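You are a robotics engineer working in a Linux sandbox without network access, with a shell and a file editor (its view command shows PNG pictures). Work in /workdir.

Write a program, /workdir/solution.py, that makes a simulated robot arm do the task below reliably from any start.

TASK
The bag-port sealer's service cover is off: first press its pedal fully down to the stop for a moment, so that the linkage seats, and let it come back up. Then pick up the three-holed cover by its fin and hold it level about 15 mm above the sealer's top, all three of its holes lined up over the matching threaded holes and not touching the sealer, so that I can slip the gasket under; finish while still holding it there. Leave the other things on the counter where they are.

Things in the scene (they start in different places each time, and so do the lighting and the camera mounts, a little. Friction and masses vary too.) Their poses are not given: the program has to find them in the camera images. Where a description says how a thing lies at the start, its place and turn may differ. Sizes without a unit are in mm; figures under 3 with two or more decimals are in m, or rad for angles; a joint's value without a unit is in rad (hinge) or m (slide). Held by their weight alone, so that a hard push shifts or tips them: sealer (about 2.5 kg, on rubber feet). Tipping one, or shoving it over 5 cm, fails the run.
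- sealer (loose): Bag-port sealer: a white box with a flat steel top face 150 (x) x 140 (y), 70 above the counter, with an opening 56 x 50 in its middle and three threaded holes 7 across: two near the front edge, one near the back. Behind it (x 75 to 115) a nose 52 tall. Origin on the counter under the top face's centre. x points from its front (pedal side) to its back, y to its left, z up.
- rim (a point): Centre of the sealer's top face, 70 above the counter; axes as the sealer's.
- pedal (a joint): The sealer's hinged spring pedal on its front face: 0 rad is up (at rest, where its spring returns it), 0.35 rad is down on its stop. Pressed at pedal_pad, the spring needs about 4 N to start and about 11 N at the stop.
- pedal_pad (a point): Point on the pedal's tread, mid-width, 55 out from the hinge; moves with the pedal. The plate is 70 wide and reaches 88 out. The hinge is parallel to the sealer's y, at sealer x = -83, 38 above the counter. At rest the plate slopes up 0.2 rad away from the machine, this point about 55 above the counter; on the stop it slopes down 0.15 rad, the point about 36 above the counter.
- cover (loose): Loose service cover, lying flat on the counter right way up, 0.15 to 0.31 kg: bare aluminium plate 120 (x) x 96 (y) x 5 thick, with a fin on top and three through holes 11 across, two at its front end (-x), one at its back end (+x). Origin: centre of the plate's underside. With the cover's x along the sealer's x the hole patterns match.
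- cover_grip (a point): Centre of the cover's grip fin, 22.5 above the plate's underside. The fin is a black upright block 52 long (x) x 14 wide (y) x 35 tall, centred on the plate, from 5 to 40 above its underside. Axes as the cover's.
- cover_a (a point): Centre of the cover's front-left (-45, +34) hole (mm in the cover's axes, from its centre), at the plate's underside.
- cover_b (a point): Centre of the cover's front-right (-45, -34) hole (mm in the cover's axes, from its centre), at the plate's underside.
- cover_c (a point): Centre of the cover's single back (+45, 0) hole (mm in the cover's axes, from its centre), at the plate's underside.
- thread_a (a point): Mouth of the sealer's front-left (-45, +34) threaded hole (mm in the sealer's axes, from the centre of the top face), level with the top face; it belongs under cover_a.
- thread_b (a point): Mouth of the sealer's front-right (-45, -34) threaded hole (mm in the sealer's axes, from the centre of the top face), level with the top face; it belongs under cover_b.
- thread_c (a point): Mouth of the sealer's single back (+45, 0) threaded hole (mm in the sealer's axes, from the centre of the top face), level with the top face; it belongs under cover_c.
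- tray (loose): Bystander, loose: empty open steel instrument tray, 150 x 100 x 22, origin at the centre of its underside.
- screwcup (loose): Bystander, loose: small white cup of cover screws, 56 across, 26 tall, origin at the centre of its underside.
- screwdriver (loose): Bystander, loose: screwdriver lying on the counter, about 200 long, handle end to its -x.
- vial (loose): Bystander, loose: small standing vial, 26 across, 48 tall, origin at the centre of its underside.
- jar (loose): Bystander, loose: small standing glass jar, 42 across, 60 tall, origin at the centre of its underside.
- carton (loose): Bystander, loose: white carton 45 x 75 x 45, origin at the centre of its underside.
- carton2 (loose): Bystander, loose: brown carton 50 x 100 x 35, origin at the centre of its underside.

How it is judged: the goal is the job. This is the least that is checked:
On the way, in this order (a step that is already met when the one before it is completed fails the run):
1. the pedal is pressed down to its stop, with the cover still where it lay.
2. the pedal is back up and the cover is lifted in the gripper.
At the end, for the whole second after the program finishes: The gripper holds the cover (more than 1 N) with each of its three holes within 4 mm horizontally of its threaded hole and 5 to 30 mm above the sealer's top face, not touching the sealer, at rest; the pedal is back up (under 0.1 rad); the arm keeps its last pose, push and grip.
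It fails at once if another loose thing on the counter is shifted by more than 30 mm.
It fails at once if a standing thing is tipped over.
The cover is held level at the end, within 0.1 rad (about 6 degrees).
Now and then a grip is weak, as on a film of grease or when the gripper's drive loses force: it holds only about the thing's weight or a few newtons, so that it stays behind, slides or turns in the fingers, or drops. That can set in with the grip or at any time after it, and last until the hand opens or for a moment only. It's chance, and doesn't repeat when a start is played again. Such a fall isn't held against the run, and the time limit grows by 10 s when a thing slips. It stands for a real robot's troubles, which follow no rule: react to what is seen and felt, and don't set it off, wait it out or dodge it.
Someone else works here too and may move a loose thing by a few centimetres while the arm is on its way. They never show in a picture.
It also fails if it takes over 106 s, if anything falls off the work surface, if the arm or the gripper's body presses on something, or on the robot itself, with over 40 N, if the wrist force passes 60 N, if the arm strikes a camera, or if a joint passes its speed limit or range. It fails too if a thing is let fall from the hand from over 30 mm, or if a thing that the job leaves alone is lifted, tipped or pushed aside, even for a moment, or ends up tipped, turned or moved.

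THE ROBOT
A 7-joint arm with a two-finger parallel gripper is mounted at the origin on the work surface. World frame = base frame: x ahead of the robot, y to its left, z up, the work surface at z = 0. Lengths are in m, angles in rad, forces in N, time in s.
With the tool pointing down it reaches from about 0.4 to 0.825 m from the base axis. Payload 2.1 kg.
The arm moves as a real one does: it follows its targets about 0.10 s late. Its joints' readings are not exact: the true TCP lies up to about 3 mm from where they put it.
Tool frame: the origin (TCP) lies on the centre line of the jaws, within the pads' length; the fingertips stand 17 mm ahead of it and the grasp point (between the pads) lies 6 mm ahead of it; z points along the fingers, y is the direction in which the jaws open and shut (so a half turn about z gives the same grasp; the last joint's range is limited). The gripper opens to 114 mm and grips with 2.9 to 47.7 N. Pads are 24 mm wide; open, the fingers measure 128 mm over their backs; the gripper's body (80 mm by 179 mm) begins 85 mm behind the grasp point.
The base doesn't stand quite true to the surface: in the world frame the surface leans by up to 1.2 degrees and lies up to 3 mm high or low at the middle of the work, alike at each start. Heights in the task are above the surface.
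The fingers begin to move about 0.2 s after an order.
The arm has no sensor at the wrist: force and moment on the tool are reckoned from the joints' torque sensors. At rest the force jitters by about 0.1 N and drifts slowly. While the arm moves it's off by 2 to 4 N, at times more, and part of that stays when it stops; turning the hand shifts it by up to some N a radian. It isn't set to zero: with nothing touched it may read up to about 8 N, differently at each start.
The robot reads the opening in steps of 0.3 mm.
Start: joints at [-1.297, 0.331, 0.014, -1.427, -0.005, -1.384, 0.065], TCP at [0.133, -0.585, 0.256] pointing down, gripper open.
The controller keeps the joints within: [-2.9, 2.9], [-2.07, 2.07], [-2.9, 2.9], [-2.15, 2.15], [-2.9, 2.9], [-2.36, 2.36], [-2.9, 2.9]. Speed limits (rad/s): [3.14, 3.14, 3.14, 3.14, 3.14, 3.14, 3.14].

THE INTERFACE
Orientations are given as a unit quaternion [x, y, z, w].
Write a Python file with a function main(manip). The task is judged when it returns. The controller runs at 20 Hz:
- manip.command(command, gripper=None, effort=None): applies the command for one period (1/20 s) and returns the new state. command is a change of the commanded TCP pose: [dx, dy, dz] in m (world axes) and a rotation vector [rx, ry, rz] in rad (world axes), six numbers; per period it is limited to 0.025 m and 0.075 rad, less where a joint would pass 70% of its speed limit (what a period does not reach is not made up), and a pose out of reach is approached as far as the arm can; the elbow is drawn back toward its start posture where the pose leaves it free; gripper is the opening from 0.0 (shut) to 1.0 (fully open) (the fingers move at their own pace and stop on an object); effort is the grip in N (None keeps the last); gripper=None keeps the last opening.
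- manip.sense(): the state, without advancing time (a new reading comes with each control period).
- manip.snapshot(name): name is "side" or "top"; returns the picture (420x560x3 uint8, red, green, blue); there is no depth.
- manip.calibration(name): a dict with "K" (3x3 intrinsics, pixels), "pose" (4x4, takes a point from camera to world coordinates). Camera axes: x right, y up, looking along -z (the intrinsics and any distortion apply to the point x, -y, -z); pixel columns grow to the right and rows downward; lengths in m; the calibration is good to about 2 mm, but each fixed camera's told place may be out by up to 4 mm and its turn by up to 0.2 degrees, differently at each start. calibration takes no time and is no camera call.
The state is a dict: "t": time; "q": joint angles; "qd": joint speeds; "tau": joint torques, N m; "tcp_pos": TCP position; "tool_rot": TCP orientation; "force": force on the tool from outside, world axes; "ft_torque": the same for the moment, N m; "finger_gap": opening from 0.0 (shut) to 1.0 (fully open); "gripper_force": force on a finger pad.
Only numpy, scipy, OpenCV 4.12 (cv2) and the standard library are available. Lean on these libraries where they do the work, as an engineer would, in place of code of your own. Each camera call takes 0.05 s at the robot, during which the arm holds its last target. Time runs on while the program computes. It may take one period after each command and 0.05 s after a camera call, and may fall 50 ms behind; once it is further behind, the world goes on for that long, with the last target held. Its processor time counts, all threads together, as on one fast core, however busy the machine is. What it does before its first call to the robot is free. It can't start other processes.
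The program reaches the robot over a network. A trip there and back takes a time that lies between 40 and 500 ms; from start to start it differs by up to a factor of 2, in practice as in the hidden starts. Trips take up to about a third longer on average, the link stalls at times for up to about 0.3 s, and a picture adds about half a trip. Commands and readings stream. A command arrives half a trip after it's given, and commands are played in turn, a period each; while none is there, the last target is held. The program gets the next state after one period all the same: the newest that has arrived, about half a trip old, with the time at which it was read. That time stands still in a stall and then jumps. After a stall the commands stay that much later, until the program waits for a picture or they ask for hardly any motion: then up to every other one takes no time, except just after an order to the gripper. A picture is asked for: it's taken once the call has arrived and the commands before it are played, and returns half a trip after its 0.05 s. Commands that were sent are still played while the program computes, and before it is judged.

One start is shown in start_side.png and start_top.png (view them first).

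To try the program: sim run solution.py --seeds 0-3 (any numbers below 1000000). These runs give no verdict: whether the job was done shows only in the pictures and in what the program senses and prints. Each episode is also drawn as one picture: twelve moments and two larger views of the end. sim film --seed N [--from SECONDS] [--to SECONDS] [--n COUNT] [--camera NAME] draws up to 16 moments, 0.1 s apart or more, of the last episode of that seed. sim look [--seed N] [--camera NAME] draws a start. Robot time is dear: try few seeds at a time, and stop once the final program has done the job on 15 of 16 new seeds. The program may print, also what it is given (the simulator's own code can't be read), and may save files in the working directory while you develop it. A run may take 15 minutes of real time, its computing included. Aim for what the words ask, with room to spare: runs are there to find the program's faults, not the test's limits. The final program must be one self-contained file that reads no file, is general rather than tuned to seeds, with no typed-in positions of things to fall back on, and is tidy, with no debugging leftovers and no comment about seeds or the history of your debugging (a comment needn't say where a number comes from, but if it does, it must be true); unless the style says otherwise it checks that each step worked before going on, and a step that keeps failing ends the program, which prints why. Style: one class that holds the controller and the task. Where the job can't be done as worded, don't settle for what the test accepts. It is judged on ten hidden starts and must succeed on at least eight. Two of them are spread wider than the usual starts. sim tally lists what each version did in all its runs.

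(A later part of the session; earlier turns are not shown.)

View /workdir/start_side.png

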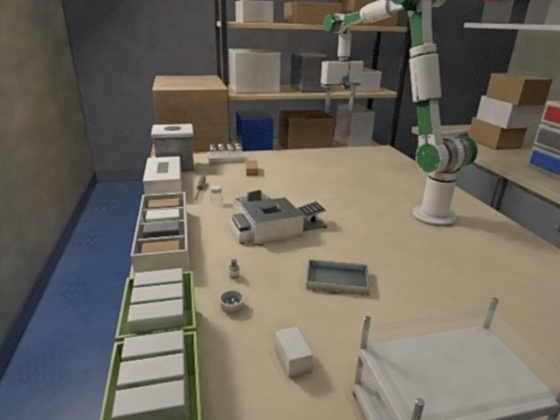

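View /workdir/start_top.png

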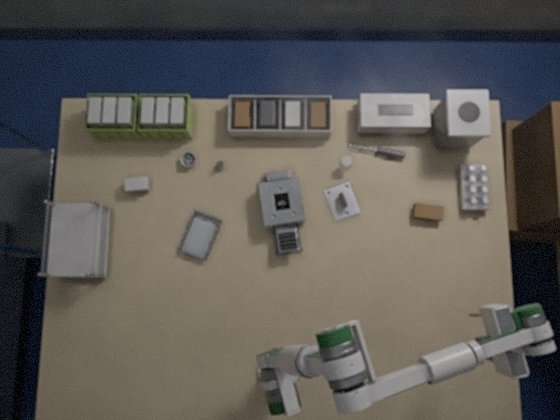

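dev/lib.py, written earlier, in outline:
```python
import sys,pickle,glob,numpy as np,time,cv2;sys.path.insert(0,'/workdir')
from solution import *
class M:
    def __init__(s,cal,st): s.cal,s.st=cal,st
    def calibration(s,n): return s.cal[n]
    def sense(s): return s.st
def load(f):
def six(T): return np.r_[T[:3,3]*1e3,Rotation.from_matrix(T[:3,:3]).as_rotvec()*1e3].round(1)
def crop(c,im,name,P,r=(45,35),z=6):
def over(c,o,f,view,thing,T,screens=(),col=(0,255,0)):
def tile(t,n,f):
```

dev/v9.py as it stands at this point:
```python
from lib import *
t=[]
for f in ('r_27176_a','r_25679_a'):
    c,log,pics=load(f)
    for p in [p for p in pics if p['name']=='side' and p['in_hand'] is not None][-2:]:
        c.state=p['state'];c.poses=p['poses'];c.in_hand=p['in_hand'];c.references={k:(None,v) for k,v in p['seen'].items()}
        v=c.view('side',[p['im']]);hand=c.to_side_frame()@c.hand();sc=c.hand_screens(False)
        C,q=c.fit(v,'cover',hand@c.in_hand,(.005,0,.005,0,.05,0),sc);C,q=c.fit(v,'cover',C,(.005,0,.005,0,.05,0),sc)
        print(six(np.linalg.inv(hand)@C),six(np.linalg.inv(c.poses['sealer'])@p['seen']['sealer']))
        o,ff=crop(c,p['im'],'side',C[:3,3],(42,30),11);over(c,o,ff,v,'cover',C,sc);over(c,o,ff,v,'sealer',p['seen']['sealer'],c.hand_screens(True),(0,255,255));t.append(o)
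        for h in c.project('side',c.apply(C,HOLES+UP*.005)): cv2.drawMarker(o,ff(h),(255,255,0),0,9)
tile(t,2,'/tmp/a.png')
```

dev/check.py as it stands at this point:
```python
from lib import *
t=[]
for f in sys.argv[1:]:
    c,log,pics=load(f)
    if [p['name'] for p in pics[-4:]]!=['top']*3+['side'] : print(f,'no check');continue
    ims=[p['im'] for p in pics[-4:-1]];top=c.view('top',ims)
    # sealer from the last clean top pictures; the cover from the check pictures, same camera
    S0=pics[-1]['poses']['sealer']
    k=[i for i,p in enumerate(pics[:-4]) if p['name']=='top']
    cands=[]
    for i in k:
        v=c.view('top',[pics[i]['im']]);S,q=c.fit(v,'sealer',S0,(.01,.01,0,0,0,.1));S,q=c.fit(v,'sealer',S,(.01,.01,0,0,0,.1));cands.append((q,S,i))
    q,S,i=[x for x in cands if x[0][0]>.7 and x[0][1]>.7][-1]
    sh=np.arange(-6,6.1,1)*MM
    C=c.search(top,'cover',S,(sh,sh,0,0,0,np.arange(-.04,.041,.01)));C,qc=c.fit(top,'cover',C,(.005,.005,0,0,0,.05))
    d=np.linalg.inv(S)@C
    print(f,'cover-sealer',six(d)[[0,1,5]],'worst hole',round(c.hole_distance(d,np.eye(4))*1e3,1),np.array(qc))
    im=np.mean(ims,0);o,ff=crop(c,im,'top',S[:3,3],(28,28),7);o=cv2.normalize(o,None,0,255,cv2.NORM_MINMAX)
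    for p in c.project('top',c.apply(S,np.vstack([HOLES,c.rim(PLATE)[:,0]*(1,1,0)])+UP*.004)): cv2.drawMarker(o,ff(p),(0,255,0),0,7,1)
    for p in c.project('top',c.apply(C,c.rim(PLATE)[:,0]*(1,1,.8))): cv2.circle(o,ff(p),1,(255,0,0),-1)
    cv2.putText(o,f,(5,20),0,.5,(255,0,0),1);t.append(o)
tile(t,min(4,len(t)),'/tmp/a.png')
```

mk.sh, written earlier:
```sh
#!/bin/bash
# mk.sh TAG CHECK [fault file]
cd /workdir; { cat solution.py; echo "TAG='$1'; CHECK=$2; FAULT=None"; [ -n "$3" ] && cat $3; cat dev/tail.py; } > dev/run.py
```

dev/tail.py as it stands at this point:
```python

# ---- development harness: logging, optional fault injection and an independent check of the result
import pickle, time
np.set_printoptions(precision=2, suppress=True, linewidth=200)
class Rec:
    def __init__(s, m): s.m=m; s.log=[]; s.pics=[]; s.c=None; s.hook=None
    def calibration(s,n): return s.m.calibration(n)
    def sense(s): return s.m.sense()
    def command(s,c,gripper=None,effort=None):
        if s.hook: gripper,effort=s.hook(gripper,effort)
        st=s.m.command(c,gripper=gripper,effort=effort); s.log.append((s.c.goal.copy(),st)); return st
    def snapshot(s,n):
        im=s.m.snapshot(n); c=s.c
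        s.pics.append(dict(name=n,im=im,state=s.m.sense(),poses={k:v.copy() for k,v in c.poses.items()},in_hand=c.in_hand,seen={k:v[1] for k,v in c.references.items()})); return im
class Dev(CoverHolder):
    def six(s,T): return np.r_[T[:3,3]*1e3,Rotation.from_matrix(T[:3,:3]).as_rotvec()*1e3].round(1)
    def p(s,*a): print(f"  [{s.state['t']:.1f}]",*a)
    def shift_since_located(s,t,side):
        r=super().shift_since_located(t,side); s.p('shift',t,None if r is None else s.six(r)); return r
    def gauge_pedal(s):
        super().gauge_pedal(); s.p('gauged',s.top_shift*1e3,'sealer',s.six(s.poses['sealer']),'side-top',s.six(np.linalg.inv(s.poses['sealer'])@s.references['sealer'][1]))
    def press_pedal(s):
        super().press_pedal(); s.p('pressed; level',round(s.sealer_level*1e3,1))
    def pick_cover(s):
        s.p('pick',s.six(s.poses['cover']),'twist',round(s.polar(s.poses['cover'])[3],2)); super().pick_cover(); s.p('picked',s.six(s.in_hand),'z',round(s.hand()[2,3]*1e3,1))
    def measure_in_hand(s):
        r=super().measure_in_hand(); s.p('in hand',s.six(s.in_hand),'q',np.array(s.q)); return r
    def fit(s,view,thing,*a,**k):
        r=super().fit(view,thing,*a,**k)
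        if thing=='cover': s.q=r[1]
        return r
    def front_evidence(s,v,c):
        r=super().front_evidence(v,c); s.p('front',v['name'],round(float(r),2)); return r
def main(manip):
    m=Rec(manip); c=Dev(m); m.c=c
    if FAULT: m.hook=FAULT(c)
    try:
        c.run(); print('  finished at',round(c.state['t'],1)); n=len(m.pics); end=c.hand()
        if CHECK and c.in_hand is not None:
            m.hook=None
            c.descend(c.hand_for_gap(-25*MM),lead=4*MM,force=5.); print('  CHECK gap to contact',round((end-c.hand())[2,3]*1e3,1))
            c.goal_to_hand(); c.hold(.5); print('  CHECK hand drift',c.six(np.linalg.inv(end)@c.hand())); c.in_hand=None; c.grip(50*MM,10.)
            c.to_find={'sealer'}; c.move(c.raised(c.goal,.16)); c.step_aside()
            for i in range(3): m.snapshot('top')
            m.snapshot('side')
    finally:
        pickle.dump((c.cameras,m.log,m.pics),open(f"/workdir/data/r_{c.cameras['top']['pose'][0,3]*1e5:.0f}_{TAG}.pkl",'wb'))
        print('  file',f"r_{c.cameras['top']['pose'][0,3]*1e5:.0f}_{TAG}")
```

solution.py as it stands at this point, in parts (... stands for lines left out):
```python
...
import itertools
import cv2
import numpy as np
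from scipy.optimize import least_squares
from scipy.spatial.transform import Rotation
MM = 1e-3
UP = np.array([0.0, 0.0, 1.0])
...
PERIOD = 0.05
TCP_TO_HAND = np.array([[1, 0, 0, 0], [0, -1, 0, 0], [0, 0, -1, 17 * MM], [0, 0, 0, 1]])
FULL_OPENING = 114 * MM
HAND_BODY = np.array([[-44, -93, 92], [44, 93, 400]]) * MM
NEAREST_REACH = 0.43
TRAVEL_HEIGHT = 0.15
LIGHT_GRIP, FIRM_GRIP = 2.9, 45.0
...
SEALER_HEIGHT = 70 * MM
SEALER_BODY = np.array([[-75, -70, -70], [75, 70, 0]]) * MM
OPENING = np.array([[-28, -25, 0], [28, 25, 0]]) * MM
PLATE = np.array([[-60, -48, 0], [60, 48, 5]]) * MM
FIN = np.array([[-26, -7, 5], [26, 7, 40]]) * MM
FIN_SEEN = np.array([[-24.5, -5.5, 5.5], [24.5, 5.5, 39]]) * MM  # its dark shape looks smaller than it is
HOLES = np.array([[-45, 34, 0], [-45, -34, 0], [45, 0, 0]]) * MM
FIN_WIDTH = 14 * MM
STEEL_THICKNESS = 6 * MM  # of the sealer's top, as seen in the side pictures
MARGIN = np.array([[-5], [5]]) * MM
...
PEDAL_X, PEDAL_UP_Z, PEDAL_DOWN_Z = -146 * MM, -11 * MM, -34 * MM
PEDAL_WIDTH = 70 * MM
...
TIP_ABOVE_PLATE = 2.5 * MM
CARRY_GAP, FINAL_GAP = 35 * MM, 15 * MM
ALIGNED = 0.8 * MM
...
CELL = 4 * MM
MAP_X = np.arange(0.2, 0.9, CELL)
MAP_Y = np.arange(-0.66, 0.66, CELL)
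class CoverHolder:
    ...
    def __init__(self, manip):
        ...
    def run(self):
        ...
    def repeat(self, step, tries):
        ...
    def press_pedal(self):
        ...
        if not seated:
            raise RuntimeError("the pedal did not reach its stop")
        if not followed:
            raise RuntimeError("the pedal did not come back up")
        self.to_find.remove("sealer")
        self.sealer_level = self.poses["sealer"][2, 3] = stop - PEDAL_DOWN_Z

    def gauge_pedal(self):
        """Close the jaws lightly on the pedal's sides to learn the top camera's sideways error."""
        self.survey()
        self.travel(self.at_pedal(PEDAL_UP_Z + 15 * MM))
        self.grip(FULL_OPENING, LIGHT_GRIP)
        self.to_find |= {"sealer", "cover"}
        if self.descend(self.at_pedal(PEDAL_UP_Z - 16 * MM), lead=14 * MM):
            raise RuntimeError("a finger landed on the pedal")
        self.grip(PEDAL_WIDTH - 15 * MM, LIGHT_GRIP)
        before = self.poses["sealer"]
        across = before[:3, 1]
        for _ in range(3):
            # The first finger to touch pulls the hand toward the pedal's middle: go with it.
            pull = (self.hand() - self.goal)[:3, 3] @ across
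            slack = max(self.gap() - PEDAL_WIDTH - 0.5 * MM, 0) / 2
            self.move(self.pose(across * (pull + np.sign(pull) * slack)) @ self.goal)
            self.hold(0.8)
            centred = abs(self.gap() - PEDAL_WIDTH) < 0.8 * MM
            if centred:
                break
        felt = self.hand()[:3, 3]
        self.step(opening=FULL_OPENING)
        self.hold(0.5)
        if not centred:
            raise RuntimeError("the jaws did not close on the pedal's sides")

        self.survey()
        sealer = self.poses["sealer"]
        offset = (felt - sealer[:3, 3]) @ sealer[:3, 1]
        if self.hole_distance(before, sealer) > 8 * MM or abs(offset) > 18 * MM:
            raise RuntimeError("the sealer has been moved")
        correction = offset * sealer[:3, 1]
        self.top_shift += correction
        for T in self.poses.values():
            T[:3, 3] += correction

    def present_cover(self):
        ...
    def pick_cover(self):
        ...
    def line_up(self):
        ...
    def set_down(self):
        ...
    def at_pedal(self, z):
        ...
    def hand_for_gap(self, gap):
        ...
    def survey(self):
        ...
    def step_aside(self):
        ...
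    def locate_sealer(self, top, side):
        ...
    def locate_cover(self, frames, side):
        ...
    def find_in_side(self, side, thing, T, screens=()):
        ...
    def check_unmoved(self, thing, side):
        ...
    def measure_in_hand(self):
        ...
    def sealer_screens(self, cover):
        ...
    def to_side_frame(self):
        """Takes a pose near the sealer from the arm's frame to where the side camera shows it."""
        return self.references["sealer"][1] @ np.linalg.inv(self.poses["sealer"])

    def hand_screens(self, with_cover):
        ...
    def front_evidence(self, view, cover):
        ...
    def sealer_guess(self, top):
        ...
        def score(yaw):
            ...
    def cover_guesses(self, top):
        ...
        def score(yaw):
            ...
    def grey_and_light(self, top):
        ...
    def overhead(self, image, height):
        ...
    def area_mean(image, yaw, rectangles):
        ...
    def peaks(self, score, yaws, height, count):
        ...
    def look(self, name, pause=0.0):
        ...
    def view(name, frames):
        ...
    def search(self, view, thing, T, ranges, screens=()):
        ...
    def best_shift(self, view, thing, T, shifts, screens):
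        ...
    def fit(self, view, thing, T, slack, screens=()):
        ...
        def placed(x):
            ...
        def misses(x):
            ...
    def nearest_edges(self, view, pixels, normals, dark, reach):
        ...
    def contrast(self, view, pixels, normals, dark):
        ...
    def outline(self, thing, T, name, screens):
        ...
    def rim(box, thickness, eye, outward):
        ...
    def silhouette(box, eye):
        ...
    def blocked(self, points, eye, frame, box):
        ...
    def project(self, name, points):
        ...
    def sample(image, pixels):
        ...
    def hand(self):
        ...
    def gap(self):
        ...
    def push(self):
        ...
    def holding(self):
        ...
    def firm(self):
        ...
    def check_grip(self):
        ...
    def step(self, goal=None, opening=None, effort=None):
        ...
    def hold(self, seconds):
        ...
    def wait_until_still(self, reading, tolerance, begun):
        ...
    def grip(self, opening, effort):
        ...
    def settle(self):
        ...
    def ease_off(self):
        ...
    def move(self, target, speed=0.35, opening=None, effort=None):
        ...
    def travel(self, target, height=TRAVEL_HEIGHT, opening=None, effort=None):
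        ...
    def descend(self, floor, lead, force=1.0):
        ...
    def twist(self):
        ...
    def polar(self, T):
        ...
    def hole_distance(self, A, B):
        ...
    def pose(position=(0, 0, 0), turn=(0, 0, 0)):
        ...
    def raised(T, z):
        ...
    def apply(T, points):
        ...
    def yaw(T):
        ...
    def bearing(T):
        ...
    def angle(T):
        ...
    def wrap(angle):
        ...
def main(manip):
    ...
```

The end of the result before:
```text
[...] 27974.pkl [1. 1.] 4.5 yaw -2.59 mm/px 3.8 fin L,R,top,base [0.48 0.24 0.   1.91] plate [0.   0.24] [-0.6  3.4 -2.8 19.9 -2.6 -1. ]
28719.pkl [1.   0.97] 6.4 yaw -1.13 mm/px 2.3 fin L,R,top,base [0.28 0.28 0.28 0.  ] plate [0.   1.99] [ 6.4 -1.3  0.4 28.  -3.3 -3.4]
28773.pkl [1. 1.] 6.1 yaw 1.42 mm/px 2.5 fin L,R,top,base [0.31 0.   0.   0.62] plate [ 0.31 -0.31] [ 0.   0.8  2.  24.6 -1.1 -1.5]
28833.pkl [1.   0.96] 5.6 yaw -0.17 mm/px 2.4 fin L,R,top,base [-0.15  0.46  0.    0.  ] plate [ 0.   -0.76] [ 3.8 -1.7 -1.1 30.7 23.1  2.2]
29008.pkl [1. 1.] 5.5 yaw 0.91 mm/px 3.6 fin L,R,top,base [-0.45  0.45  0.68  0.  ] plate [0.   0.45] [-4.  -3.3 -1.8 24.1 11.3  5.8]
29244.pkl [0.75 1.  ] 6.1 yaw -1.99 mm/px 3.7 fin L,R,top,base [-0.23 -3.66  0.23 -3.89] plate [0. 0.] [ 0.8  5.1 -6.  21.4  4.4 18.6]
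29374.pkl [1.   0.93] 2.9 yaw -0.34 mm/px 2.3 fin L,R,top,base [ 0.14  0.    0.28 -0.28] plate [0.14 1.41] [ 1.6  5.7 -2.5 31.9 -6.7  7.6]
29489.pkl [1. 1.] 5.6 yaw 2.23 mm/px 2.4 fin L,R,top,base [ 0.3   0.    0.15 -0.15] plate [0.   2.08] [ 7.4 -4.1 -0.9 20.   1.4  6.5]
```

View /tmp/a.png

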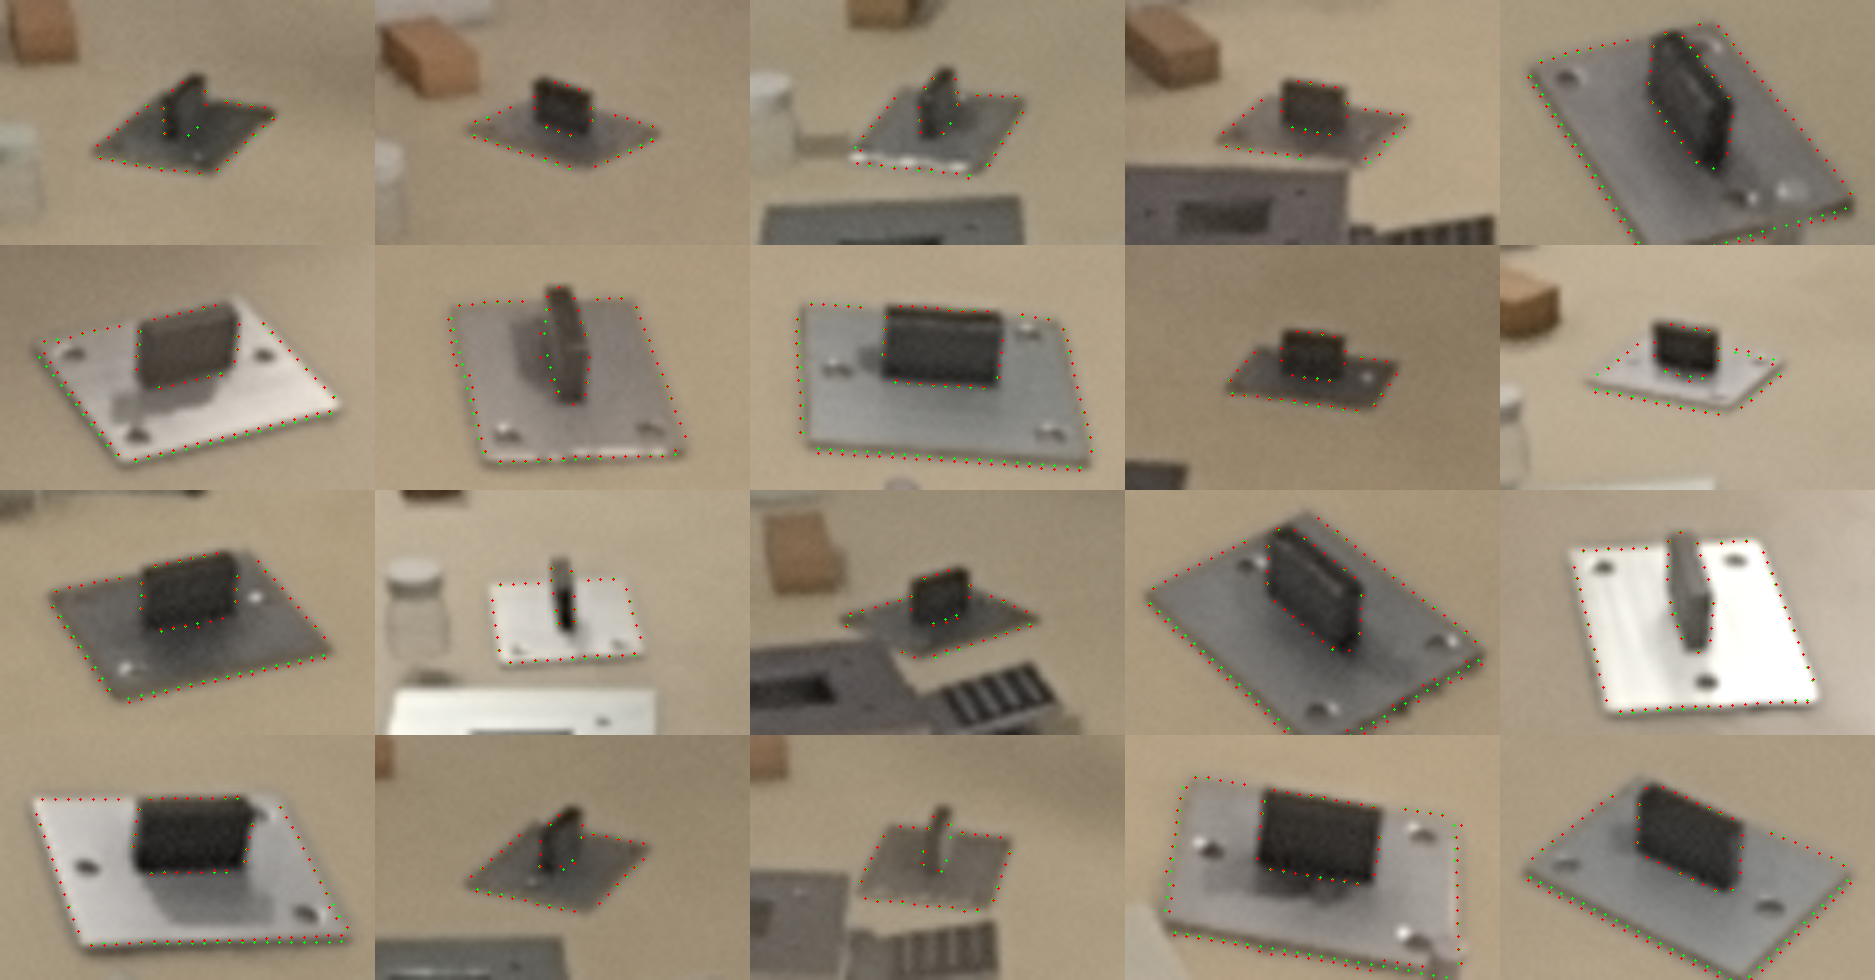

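```bash
cd /workdir; python3 - <<'E'
s=open('solution.py').read()
a='''        return self.references["sealer"][1] @ np.linalg.inv(self.poses["sealer"])'''
assert a in s
s=s.replace(a,'''        return self.pose((self.references["sealer"][1] - self.poses["sealer"])[:3, 3])''')
open('solution.py','w').write(s)
s=open('dev/tail.py').read()
i=s.index('    def shift_since');j=s.index('    def gauge_pedal')
s=s[:i]+'''    def check_unmoved(s,t,side):
        s.fits=[]
        try: super().check_unmoved(t,side)
        finally: a,b=s.fits[-2:]; s.p('shift',t,s.six(np.linalg.inv(a[0])@b[0])[[0,1,5]],np.array(a[1]),np.array(b[1]))
    fits=[]
'''+s[j:]
s=s.replace("        if thing=='cover': s.q=r[1]","        s.fits.append(r)\n        if thing=='cover': s.q=r[1]").replace('goal_to_hand','ease_off')
open('dev/tail.py','w').write(s)
E
dev/mk.sh b 1; time sim run dev/run.py --seeds 1-4
```

```text
seed 1: ran (67.68 s, 2.71 s of it while the program computed)
  peaks (forces smoothed over 0.04 s; joint_speed as a share of its limit): {'wrist_N': 25.95, 'joint_speed': 0.28}
  printed:
      [1.9] front top -6.27
      [11.1] shift sealer [ 0.  -0.  -0.6] [1.   0.91] [1.   0.92]
      [19.0] pressed; level 68.7
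      [30.4] front top -6.39
      [30.4] gauged [ 2.37 -7.19  0.  ] sealer [556.5 135.8  68.7   0.    0.  318. ] side-top [ 4.6  1.9  2.4 27.3 -3.4  0.9]
      [30.4] pick [  495.8  -273.8     0.     -0.     -0.  -2238.6] twist -1.73
      [38.4] shift cover [0.  0.  2.5] [0.78 1.  ] [0.78 1.  ]
      [46.1] picked [-0.  -0.  -7.6  0.   0.   0. ] z 0.4
      [52.4] shift sealer [0.5 0.3 4.2] [1.   0.87] [0.88 0.96]
      [52.6] in hand [ -4.2  -0.  -11.5  -0.    9.6  -0. ] q [1. 1.]
      [52.6] front side 3.91
      [55.5] shift sealer [1.  1.3 2.9] [0.   0.59] [0.   0.92]
      [55.7] in hand [ -4.6   0.  -11.4  -0.    5.6  -0. ] q [1.   0.97]
    Done: the cover is held lined up over the sealer.
      finished at 55.7
      CHECK gap to contact 14.6
      CHECK hand drift [  0.2  -0.4 -15.5  -0.1  -0.7   0.6]
      file r_25679_b
seed 2: stopped at 106.01 s: out of time (106.01 s, 4.23 s of it while the program computed)
  peaks (forces smoothed over 0.04 s; joint_speed as a share of its limit): {'wrist_N': 23.26, 'joint_speed': 0.54}; upsets: ['cover was moved 19 mm at 32.4 s']
  printed:
      [1.4] front top -3.51
      [9.5] shift sealer [-0.  -0.1  3.1] [1.   0.94] [1.  0.9]
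      [16.5] pressed; level 67.0
      [26.7] front top -4.37
      [26.7] gauged [-0.02 -0.08  0.  ] sealer [ 650.7  -63.8   67.     0.     0.  -285.5] side-top [-0.6  1.8 -6.1 21.6  5.7  9.6]
      [26.7] pick [ 404.4 -389.7    0.     0.     0.  2536.2] twist -2.98
      [35.0] shift cover [-1.5  0.3  4.1] [1. 1.] [0.5  0.73]
    35.0 s, present_cover: the cover has been moved
      [39.1] front top -3.4
      [39.1] pick [ 424.2 -399.     0.     0.     0.  2588.9] twist -2.94
      [43.4] shift cover [-0.5  0.2 10.5] [0.75 0.95] [1. 1.]
      [49.9] picked [-0.  -0.  -7.1  0.   0.   0. ] z -2.4
      [56.0] shift sealer [-0.1  0.2  2.5] [1.   0.93] [1.   0.79]
      [56.1] in hand [ 8.8  0.  -7.3 -0.   5.8  0. ] q [1. 1.]
      [56.1] front side 1.47
      [58.8] shift sealer [0.1 0.5 1.1] [0.   0.93] [0.   0.93]
      [58.9] in hand [ 10.3   0.   -6.8   0.  -33.1   0. ] q [1.   0.74]
      [60.6] shift sealer [0.  0.6 1.4] [0.   0.93] [0.   0.91]
      [60.7] in hand [ 8.2  0.  -7.2 -0.   2.4  0. ] q [1.   0.93]
    63.8 s, present_cover: the cover is sliding in the fingers
      [63.8] pick [ 647.7  -63.1   67.     0.     0.  -285.6] twist -0.19
      [70.3] picked [-0.  -0.  -5.5  0.   0.   0. ] z 72.9
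      [72.1] shift sealer [-0.   0.1 -0.4] [1.   0.93] [1.   0.93]
      [72.2] in hand [ 3.7  0.  -6.5 -0.   8.4  0. ] q [1. 1.]
      [72.2] front side 1.46
      [74.1] shift sealer [-0.1 -0.4 -1.1] [0.   0.93] [0.   0.93]
      [74.3] in hand [  5.   -0.   -5.4   0.  -37.7   0. ] q [1.   0.87]
      [75.9] shift sealer [0.1 0.1 1.5] [0.   0.93] [0.   0.91]
      [76.0] in hand [ 3.5 -0.  -6.2  0.   5.3  0. ] q [1.   0.97]
    79.2 s, present_cover: the cover is sliding in the fingers
      [79.2] pick [ 646.7  -67.2   67.     0.     0.  -286.5] twist -0.18
      [86.5] picked [-0.  -0.  -5.6  0.   0.   0. ] z 72.9
      [88.5] shift sealer [-0.1  0.2  0.2] [1.   0.93] [1.  0.9]
      [88.6] in hand [ 1.3 -0.  -5.5 -0.  22.1 -0. ] q [1. 1.]
      [88.6] front side 2.14
      [90.5] shift sealer [0.  0.4 0.8] [0.   0.93] [0.   0.93]
      [90.6] in hand [  2.9  -0.   -5.5  -0.  -20.   -0. ] q [1.  0.9]
      [92.3] shift sealer [ 0.1  0.2 -0.1] [0.   0.93] [0.   0.91]
      [92.5] in hand [ 1.3 -0.  -6.1  0.  23.5 -0. ] q [1.   0.97]
    95.8 s, present_cover: the cover is sliding in the fingers
      [95.8] pick [ 646.4  -70.1   67.     0.     0.  -289. ] twist -0.18
      [102.7] picked [-0.  -0.  -5.1  0.   0.   0. ] z 72.4
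      [104.4] shift sealer [-0.2  0.5 -0. ] [1.   0.93] [1.  0.9]
      [104.6] in hand [ 0.8  0.  -6.1  0.  16.  -0. ] q [1. 1.]
      [104.6] front side 1.24
      file r_26648_b
seed 3: stopped at 106.01 s: out of time (106.01 s, 4.75 s of it while the program computed)
  peaks (forces smoothed over 0.04 s; joint_speed as a share of its limit): {'wrist_N': 34.49, 'joint_speed': 0.32}; upsets: ['cover was moved 25 mm at 4.2 s']
  printed:
      [1.5] front top -4.46
      [9.5] shift sealer [ 0.  -0.  -1.1] [1.  0.9] [1.   0.93]
      [16.3] pressed; level 64.7
      [26.3] front top -3.82
      [26.3] gauged [-0.23  4.07  0.  ] sealer [634.8 -81.9  64.7   0.    0.   55.2] side-top [-2.  -1.8  2.  21.7 -1.4 -0.5]
      [26.3] pick [  479.3  -313.      0.     -0.     -0.  -2616. ] twist -2.04
      [34.5] shift cover [  0.3  -0.4 -12.6] [1. 1.] [1. 1.]
      [43.3] picked [-0.  -0.  -7.7  0.   0.   0. ] z -0.2
      [48.7] shift sealer [ 0.1  0.8 -3.9] [1.   0.83] [0.89 0.95]
      [48.9] in hand [ 1.3  0.  -8.7 -0.  -2.5 -0. ] q [1. 1.]
      [48.9] front side 1.25
      [51.2] shift sealer [-0.1 -0.2 -1.3] [0.   0.93] [0.   0.95]
      [51.3] in hand [ 1.5 -0.  -9.7 -0.  -4.4  0. ] q [1.  0.9]
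      [52.6] shift sealer [-0.1  0.2 -1.9] [0.   0.93] [0.   0.93]
      [52.8] in hand [ 0.5 -0.  -9.3 -0.  17.5  0. ] q [1.  0.9]
      [54.5] shift sealer [-0.1  0.3 -1.2] [0.   0.93] [0.   0.95]
      [54.6] in hand [ 1.6 -0.  -9.9 -0.  -7.2  0. ] q [1.   0.97]
    57.9 s, present_cover: the cover is sliding in the fingers
      [57.9] pick [635.1 -81.8  64.7   0.    0.   54.8] twist 0.18
      [64.9] picked [-0.  -0.  -5.7  0.   0.   0. ] z 72.7
      [66.7] shift sealer [-0.   0.5 -3.5] [1.   0.83] [0.89 0.93]
      [66.8] in hand [  1.4   0.   -8.2   0.  -15.2   0. ] q [1. 1.]
      [66.8] front side 2.44
      [68.5] shift sealer [-0.1  0.2 -2. ] [0.   0.93] [0.   0.95]
      [68.6] in hand [ 0.4  0.  -7.3 -0.   4.6  0. ] q [1.   0.94]
      [70.4] shift sealer [0.2 0.4 3.7] [0.  0.9] [0.   0.95]
      [70.6] in hand [  1.7   0.   -7.9   0.  -22.8   0. ] q [1. 1.]
    73.9 s, present_cover: the cover is sliding in the fingers
      [73.9] pick [636.7 -87.2  64.7   0.    0.   43.4] twist 0.18
      [80.8] picked [-0.  -0.  -5.3  0.   0.   0. ] z 72.2
      [84.2] shift sealer [-0.1  0.4 -3.9] [1.  0.8] [0.89 0.9 ]
      [84.4] in hand [ -1.3   0.   -7.9   0.  -13.3   0. ] q [1. 1.]
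      [84.4] front side 1.79
      [88.6] shift sealer [-0.1  0.3 -2.9] [0.   0.93] [0.   0.95]
      [88.8] in hand [-2.2 -0.  -7.3  0.   0.8 -0. ] q [1.  0.9]
      [90.6] shift sealer [-0.2  0.9 -6.7] [0.   0.93] [0.   0.93]
      [90.8] in hand [ -0.6  -0.   -7.9   0.  -26.8   0. ] q [1. 1.]
    94.2 s, present_cover: the cover is sliding in the fingers
      [94.2] pick [636.4 -89.1  64.7   0.    0.   47. ] twist 0.19
    97.0 s, present_cover: a finger landed on the fin
      [101.3] front top 6.49
      [101.3] pick [636.8 -67.3  64.7   0.    0.   31.9] twist 0.14
      file r_27974_b
seed 4: stopped at 106.01 s: out of time (106.01 s, 6.39 s of it while the program computed)
  peaks (forces smoothed over 0.04 s; joint_speed as a share of its limit): {'wrist_N': 23.41, 'joint_speed': 0.31}
  printed:
      [2.0] front top -6.38
      [10.5] shift sealer [ 0.5 -0.4  2.5] [1.   0.92] [1.   0.84]
      [18.7] pressed; level 65.3
      [29.6] front top -6.16
      [29.6] gauged [1.22 4.   0.  ] sealer [ 609.   -76.4   65.3    0.     0.  -296.6] side-top [ 5.1  1.2 -2.9 28.  -2.8 23.6]
      [29.6] pick [ 491.3 -332.7    0.     0.     0.  2489.3] twist 3.08
      [38.0] shift cover [-0.2  0.7 -4.8] [0.92 0.9 ] [1.   0.95]
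      [45.3] picked [-0.  -0.  -5.6  0.   0.   0. ] z -2.9
      [52.4] shift sealer [-0.3  0.4 -1.5] [1.   0.93] [0.9  0.67]
      [52.7] in hand [-15.   -0.   -7.    0.   -9.9  -0. ] q [1.   0.97]
      [52.7] front side 3.69
      [55.4] shift sealer [ 0.  -1.2 -0.3] [0.   0.78] [0.  0.5]
    55.4 s, present_cover: the sealer has been moved
      [64.5] shift sealer [0.6 1.  3.5] [1.   0.71] [0.7 0.6]
      [64.7] in hand [-15.4  -0.   -7.3   0.   -0.1  -0. ] q [1. 1.]
      [64.7] front side 2.04
      [66.6] shift sealer [-0.1  0.7 -3.4] [0.   0.78] [0.   0.48]
    66.6 s, present_cover: the sealer has been moved
      [75.3] shift sealer [0.3 1.3 1. ] [1.   0.74] [0.8  0.56]
      [75.4] in hand [-15.2  -0.   -7.3   0.   -1.   -0. ] q [0.89 1.  ]
      [75.4] front side 1.78
      [77.5] shift sealer [-0.3  1.4 -4.5] [0.   0.78] [0.   0.46]
    77.5 s, present_cover: the sealer has been moved
      [86.2] shift sealer [-0.1  0.8 -1.6] [1.   0.74] [0.8  0.56]
      [86.4] in hand [-15.7  -0.   -7.1   0.    0.1  -0. ] q [1. 1.]
      [86.4] front side 1.47
      [88.4] shift sealer [-0.3 -0.1 -5.5] [0.   0.83] [0.   0.46]
    88.4 s, present_cover: the sealer has been moved
      [97.3] shift sealer [0.4 0.8 1.8] [1.   0.79] [0.4 0.6]
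      [97.5] in hand [-15.7  -0.   -7.1   0.    4.7  -0. ] q [1. 1.]
      [97.5] front side 2.4
      [99.5] shift sealer [-0.1  1.  -4. ] [0.   0.85] [0.   0.46]
    99.5 s, present_cover: the sealer has been moved
      file r_25745_b
seed 1 drawn, picture: /workdir/pics/film_28_1.png
seed 2 drawn, picture: /workdir/pics/film_28_2.png
seed 3 drawn, picture: /workdir/pics/film_28_3.png
seed 4 drawn, picture: /workdir/pics/film_28_4.png
4 run

real	2m25.520s
user	0m0.035s
sys	0m0.009s
```

```bash
cd /workdir; cat > dev/v9.py <<'E'
from lib import *
t=[]
for f in sys.argv[1:]:
    c,log,pics=load(f)
    for p in [p for p in pics if p['name']=='side' and p['in_hand'] is not None][:3]:
        c.state=p['state'];c.poses=p['poses'];c.in_hand=p['in_hand'];c.references={k:(None,v) for k,v in p['seen'].items()}
        v=c.view('side',[p['im']]);hand=c.to_side_frame()@c.hand();sc=c.hand_screens(False)
        C=c.search(v,'cover',hand@c.in_hand,(np.arange(-24, 25, 2) * MM, 0, np.arange(-26, 13, 2) * MM, 0, np.arange(-0.5, 0.51, 0.05), 0),sc);C,q=c.fit(v,'cover',C,(.005,0,.005,0,.05,0),sc)
        c.in_hand=np.linalg.inv(hand)@C
        o,ff=crop(c,p['im'],'side',C[:3,3]-UP*.01,(40,30),8);over(c,o,ff,v,'cover',C,sc);over(c,o,ff,v,'sealer',p['seen']['sealer'],c.hand_screens(True),(0,255,255));t.append(o)
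        for h in c.project('side',c.apply(C,HOLES+UP*.005)): cv2.drawMarker(o,ff(h),(255,255,0),0,9)
tile(t,3,'/tmp/a.png')
E
python3 dev/v9.py r_26648_b r_27974_b r_25745_b; python3 -c "
import sys;sys.path.insert(0,'dev')
from lib import *
c,log,pics=load('r_25745_b');dump(c,log,33,50,6)
print([ (round(s['t'],1),s['q']) for g,s in log if 35<s['t']<52][::25])
"; python3 dev/check.py r_25679_b; python3 dev/v9.py r_26648_b r_27974_b r_25745_b
```

View /tmp/a.png

```text
33.19 [528.63 -11.48 150.  ] [-24.93  87.43  -0.34] [-3.1  0.6 -0.4] 60.0 0.0
33.51 [536.18 -67.5  150.  ] [-16.93  96.25  -0.34] [-2.3  1.5  0.8] 60.0 0.0
33.77 [ 537.72 -123.79  150.  ] [ -7.71 104.45  -0.38] [-1.2  4.4  1.6] 60.0 0.0
34.1 [ 533.69 -177.75  150.  ] [ 3.31 97.57 -0.4 ] [-2.6  4.9 -2.5] 60.0 0.0
34.38 [ 525.33 -226.85  150.  ] [ 11.22 122.55  -0.51] [-3.   7.7 -0.3] 60.0 0.0
34.71 [ 514.55 -268.77  150.  ] [ 20.75 104.51  -0.38] [-1.6  6.6 -1. ] 60.0 0.0
34.96 [ 503.71 -301.5   150.  ] [25.7  94.94 -0.42] [ 0.   7.2 -2.1] 60.0 0.0
35.23 [ 495.26 -323.28  150.  ] [24.92 75.51 -0.41] [ 1.   6.  -0.5] 60.0 0.0
35.56 [ 491.37 -332.51  150.  ] [15.34 44.95 -0.45] [ 0.9  7.  -1.4] 60.0 0.0
35.87 [ 491.29 -332.71  125.22] [ 5.86 18.7  23.86] [ 2.1  7.7 -0.3] 60.0 0.0
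36.21 [ 491.29 -332.71   75.04] [ 0.5   3.45 74.21] [ 3.8  8.2 -1.5] 60.0 0.0
36.5 [ 491.29 -332.71   65.  ] [ 1.58 -0.99 72.13] [ 3.5  6.1 -0.2] 60.0 0.0
36.81 [ 491.29 -332.71   65.  ] [ 0.74  0.64 18.54] [2.1 6.5 1.7] 60.0 0.0
37.1 [ 491.29 -332.71   65.  ] [ 0.13 -0.05  0.33] [ 2.9  6.8 -0.7] 60.0 0.0
38.16 [ 491.29 -332.71   60.5 ] [-0.04 -0.04  4.49] [ 3.1  6.7 -2.2] 60.0 0.0
38.44 [ 491.29 -332.71   47.  ] [-0.04 -0.04 17.99] [ 3.4  6.4 -2.1] 60.0 0.0
38.77 [ 491.29 -332.71   42.69] [ 0.01  0.11 13.77] [ 1.5  8.  -1.6] 60.0 0.0
39.06 [ 491.29 -332.71   31.59] [-0.12  0.18 15.36] [3.  6.3 0.7] 60.0 0.0
39.37 [ 491.29 -332.71   26.7 ] [ 0.02 -0.04 14.32] [1.6 6.4 0.3] 60.0 0.0
39.69 [ 491.29 -332.71   20.  ] [-0.21  0.21  9.36] [2.1 6.6 1.4] 60.0 0.0
39.98 [ 491.29 -332.71   20.  ] [ 0.03 -0.08  2.93] [1.6 7.4 1. ] 60.0 0.0
40.19 [ 491.29 -332.71   17.5 ] [-0.09  0.03  2.46] [1.9 6.8 1.1] 60.0 0.0
40.56 [ 491.29 -332.71   14.95] [-0.06  0.03  5.  ] [1.9 6.3 1.1] 60.0 0.0
40.89 [ 491.29 -332.71   13.58] [-0.02 -0.04  3.05] [2.6 5.2 0.5] 60.0 0.0
41.17 [ 491.29 -332.71   10.  ] [-0.05 -0.02  4.98] [2.2 6.2 0.5] 60.0 0.0
41.48 [ 491.29 -332.71    8.84] [-0.04  0.02  3.46] [ 2.6  4.9 -0.6] 60.0 0.0
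41.78 [ 491.29 -332.71    5.32] [-0.06  0.01  4.68] [3.6 4.5 0.4] 60.0 0.0
42.07 [ 491.29 -332.71    4.18] [-0.04  0.01  3.6 ] [1.  6.3 1.6] 60.0 0.0
42.38 [ 491.29 -332.71    0.43] [-0.07  0.03  4.6 ] [2.3 5.8 2.5] 60.0 0.0
42.68 [ 491.29 -332.71   -0.9 ] [-0.04  0.02  3.51] [2.9 5.  2.1] 60.0 0.0
42.99 [ 491.29 -332.71   -4.57] [-0.07  0.03  4.63] [3.7 6.  1.1] 60.0 0.0
43.22 [ 491.29 -332.71   -5.16] [-0.   -0.06  4.21] [ 2.8  6.1 -0.3] 60.0 0.0
43.59 [ 491.29 -332.71   -4.12] [ 0.13 -0.09  0.47] [2.8 7.7 6.1] 60.0 2.8
43.84 [ 491.29 -332.71   -1.03] [ 0.12 -0.1  -2.72] [ 2.1  8.4 10. ] 60.0 4.8
44.19 [ 491.29 -332.71   -1.03] [-0.28  0.14 -2.66] [4.4 7.1 6.1] 60.0 3.1
44.47 [ 491.29 -332.71   -1.03] [-0.28  0.14 -2.66] [4.  7.4 5.5] 60.0 3.0
44.78 [ 491.29 -332.71   -1.03] [-2.65 -1.75 -2.75] [3.5 6.2 1.2] 23.0 1.6
45.02 [ 491.29 -332.71   -1.03] [-0.41  1.01 -2.46] [ 1.2  6.8 -1.8] 13.8 44.8
45.38 [ 491.29 -332.71    0.33] [-0.91  2.45 -2.77] [ 0.9  4.3 -3.2] 13.8 44.7
45.66 [ 491.29 -332.71   47.11] [ -0.45   1.57 -48.44] [ 1.3  6.3 -3.1] 13.8 44.7
45.99 [ 491.29 -332.71  100.74] [ -0.31   1.31 -88.82] [ 1.7  5.6 -4.7] 13.8 44.7
46.28 [ 492.51 -331.15  105.94] [ -0.65  -2.46 -40.72] [ 3.1  5.8 -4.2] 13.8 44.7
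46.58 [ 498.48 -323.41  105.94] [-6.97 -9.82 -0.44] [ 2.2  5.7 -3.6] 13.8 44.7
46.86 [ 508.4  -309.92  105.94] [-16.47 -21.61   0.8 ] [ 2.5  6.4 -3.1] 13.8 44.7
47.17 [ 521.07 -291.47  105.94] [-20.48 -30.31   0.86] [ 0.1  5.  -2.3] 13.8 44.7
47.48 [ 535.25 -268.85  105.94] [-21.07 -36.41   1.92] [-0.   3.1 -3.4] 13.8 44.7
47.78 [ 549.81 -243.01  105.94] [-22.59 -42.74   2.06] [-1.2  4.6 -4.3] 13.8 44.7
48.07 [ 563.76 -215.02  105.94] [-23.09 -48.69   2.08] [-2.   5.  -3.6] 13.8 44.7
48.38 [ 576.32 -186.13  105.94] [-20.84 -50.53   2.06] [-2.1  3.1 -3.4] 13.8 44.7
48.67 [ 586.97 -157.73  105.94] [-17.88 -50.67   2.04] [-4.7  1.5 -4.8] 13.8 44.7
48.97 [ 595.47 -131.3   105.94] [-14.57 -49.     2.  ] [-3.7 -0.2 -3.2] 13.8 44.7
49.24 [ 601.77 -108.41  105.94] [-11.42 -46.02   1.98] [-2.7 -1.  -3.3] 13.8 44.7
49.54 [606.01 -90.63 105.94] [ -7.14 -37.72   1.95] [-0.2 -3.6 -3.6] 13.8 44.7
49.89 [608.38 -79.49 105.94] [ -0.8  -23.29   1.93] [-0.3 -1.9 -4.4] 13.8 44.7
[(35.0, array([-0.01,  0.43, -0.43, -1.56,  0.19, -1.19,  2.6 ])), (36.3, array([ 0.02,  0.67, -0.88, -1.44,  0.52, -1.28,  2.89])), (38.3, array([-0.  ,  0.74, -0.83, -1.53,  0.58, -1.13,  2.84])), (39.6, array([-0.01,  0.77, -0.8 , -1.56,  0.61, -1.08,  2.82])), (40.8, array([-0.02,  0.79, -0.79, -1.57,  0.62, -1.05,  2.81])), (42.1, array([-0.03,  0.8 , -0.78, -1.58,  0.63, -1.03,  2.81])), (43.3, array([-0.03,  0.81, -0.77, -1.58,  0.64, -1.02,  2.8 ])), (44.6, array([-0.03,  0.81, -0.77, -1.58,  0.64, -1.02,  2.8 ])), (45.8, array([-0.03,  0.81, -0.78, -1.58,  0.64, -1.02,  2.81])), (47.1, array([ 0.03,  0.71, -0.87, -1.49,  0.56, -1.2 ,  2.76])), (48.3, array([-0.08,  0.51, -0.38, -1.54,  0.2 , -1.13,  1.93])), (49.5, array([-0.16,  0.44,  0.02, -1.58, -0.01, -1.12,  0.79])), (50.8, array([-0.15,  0.43,  0.12, -1.59, -0.05, -1.12,  0.27]))]
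r_25679_b cover-sealer [  0.8   0.1 -14.6] worst hole 1.5 [1. 1.]
Traceback (most recent call last):
  File "/workdir/dev/check.py", line 19, in <module>
    for p in c.project('top',c.apply(S,np.vstack([HOLES,c.rim(PLATE)[:,0]*(1,1,0)])+UP*.004)): cv2.drawMarker(o,ff(p),(0,255,0),0,7,1)
                                                        ~~~~~^^^^^^^
TypeError: CoverHolder.rim() missing 3 required positional arguments: 'thickness', 'eye', and 'outward'
```

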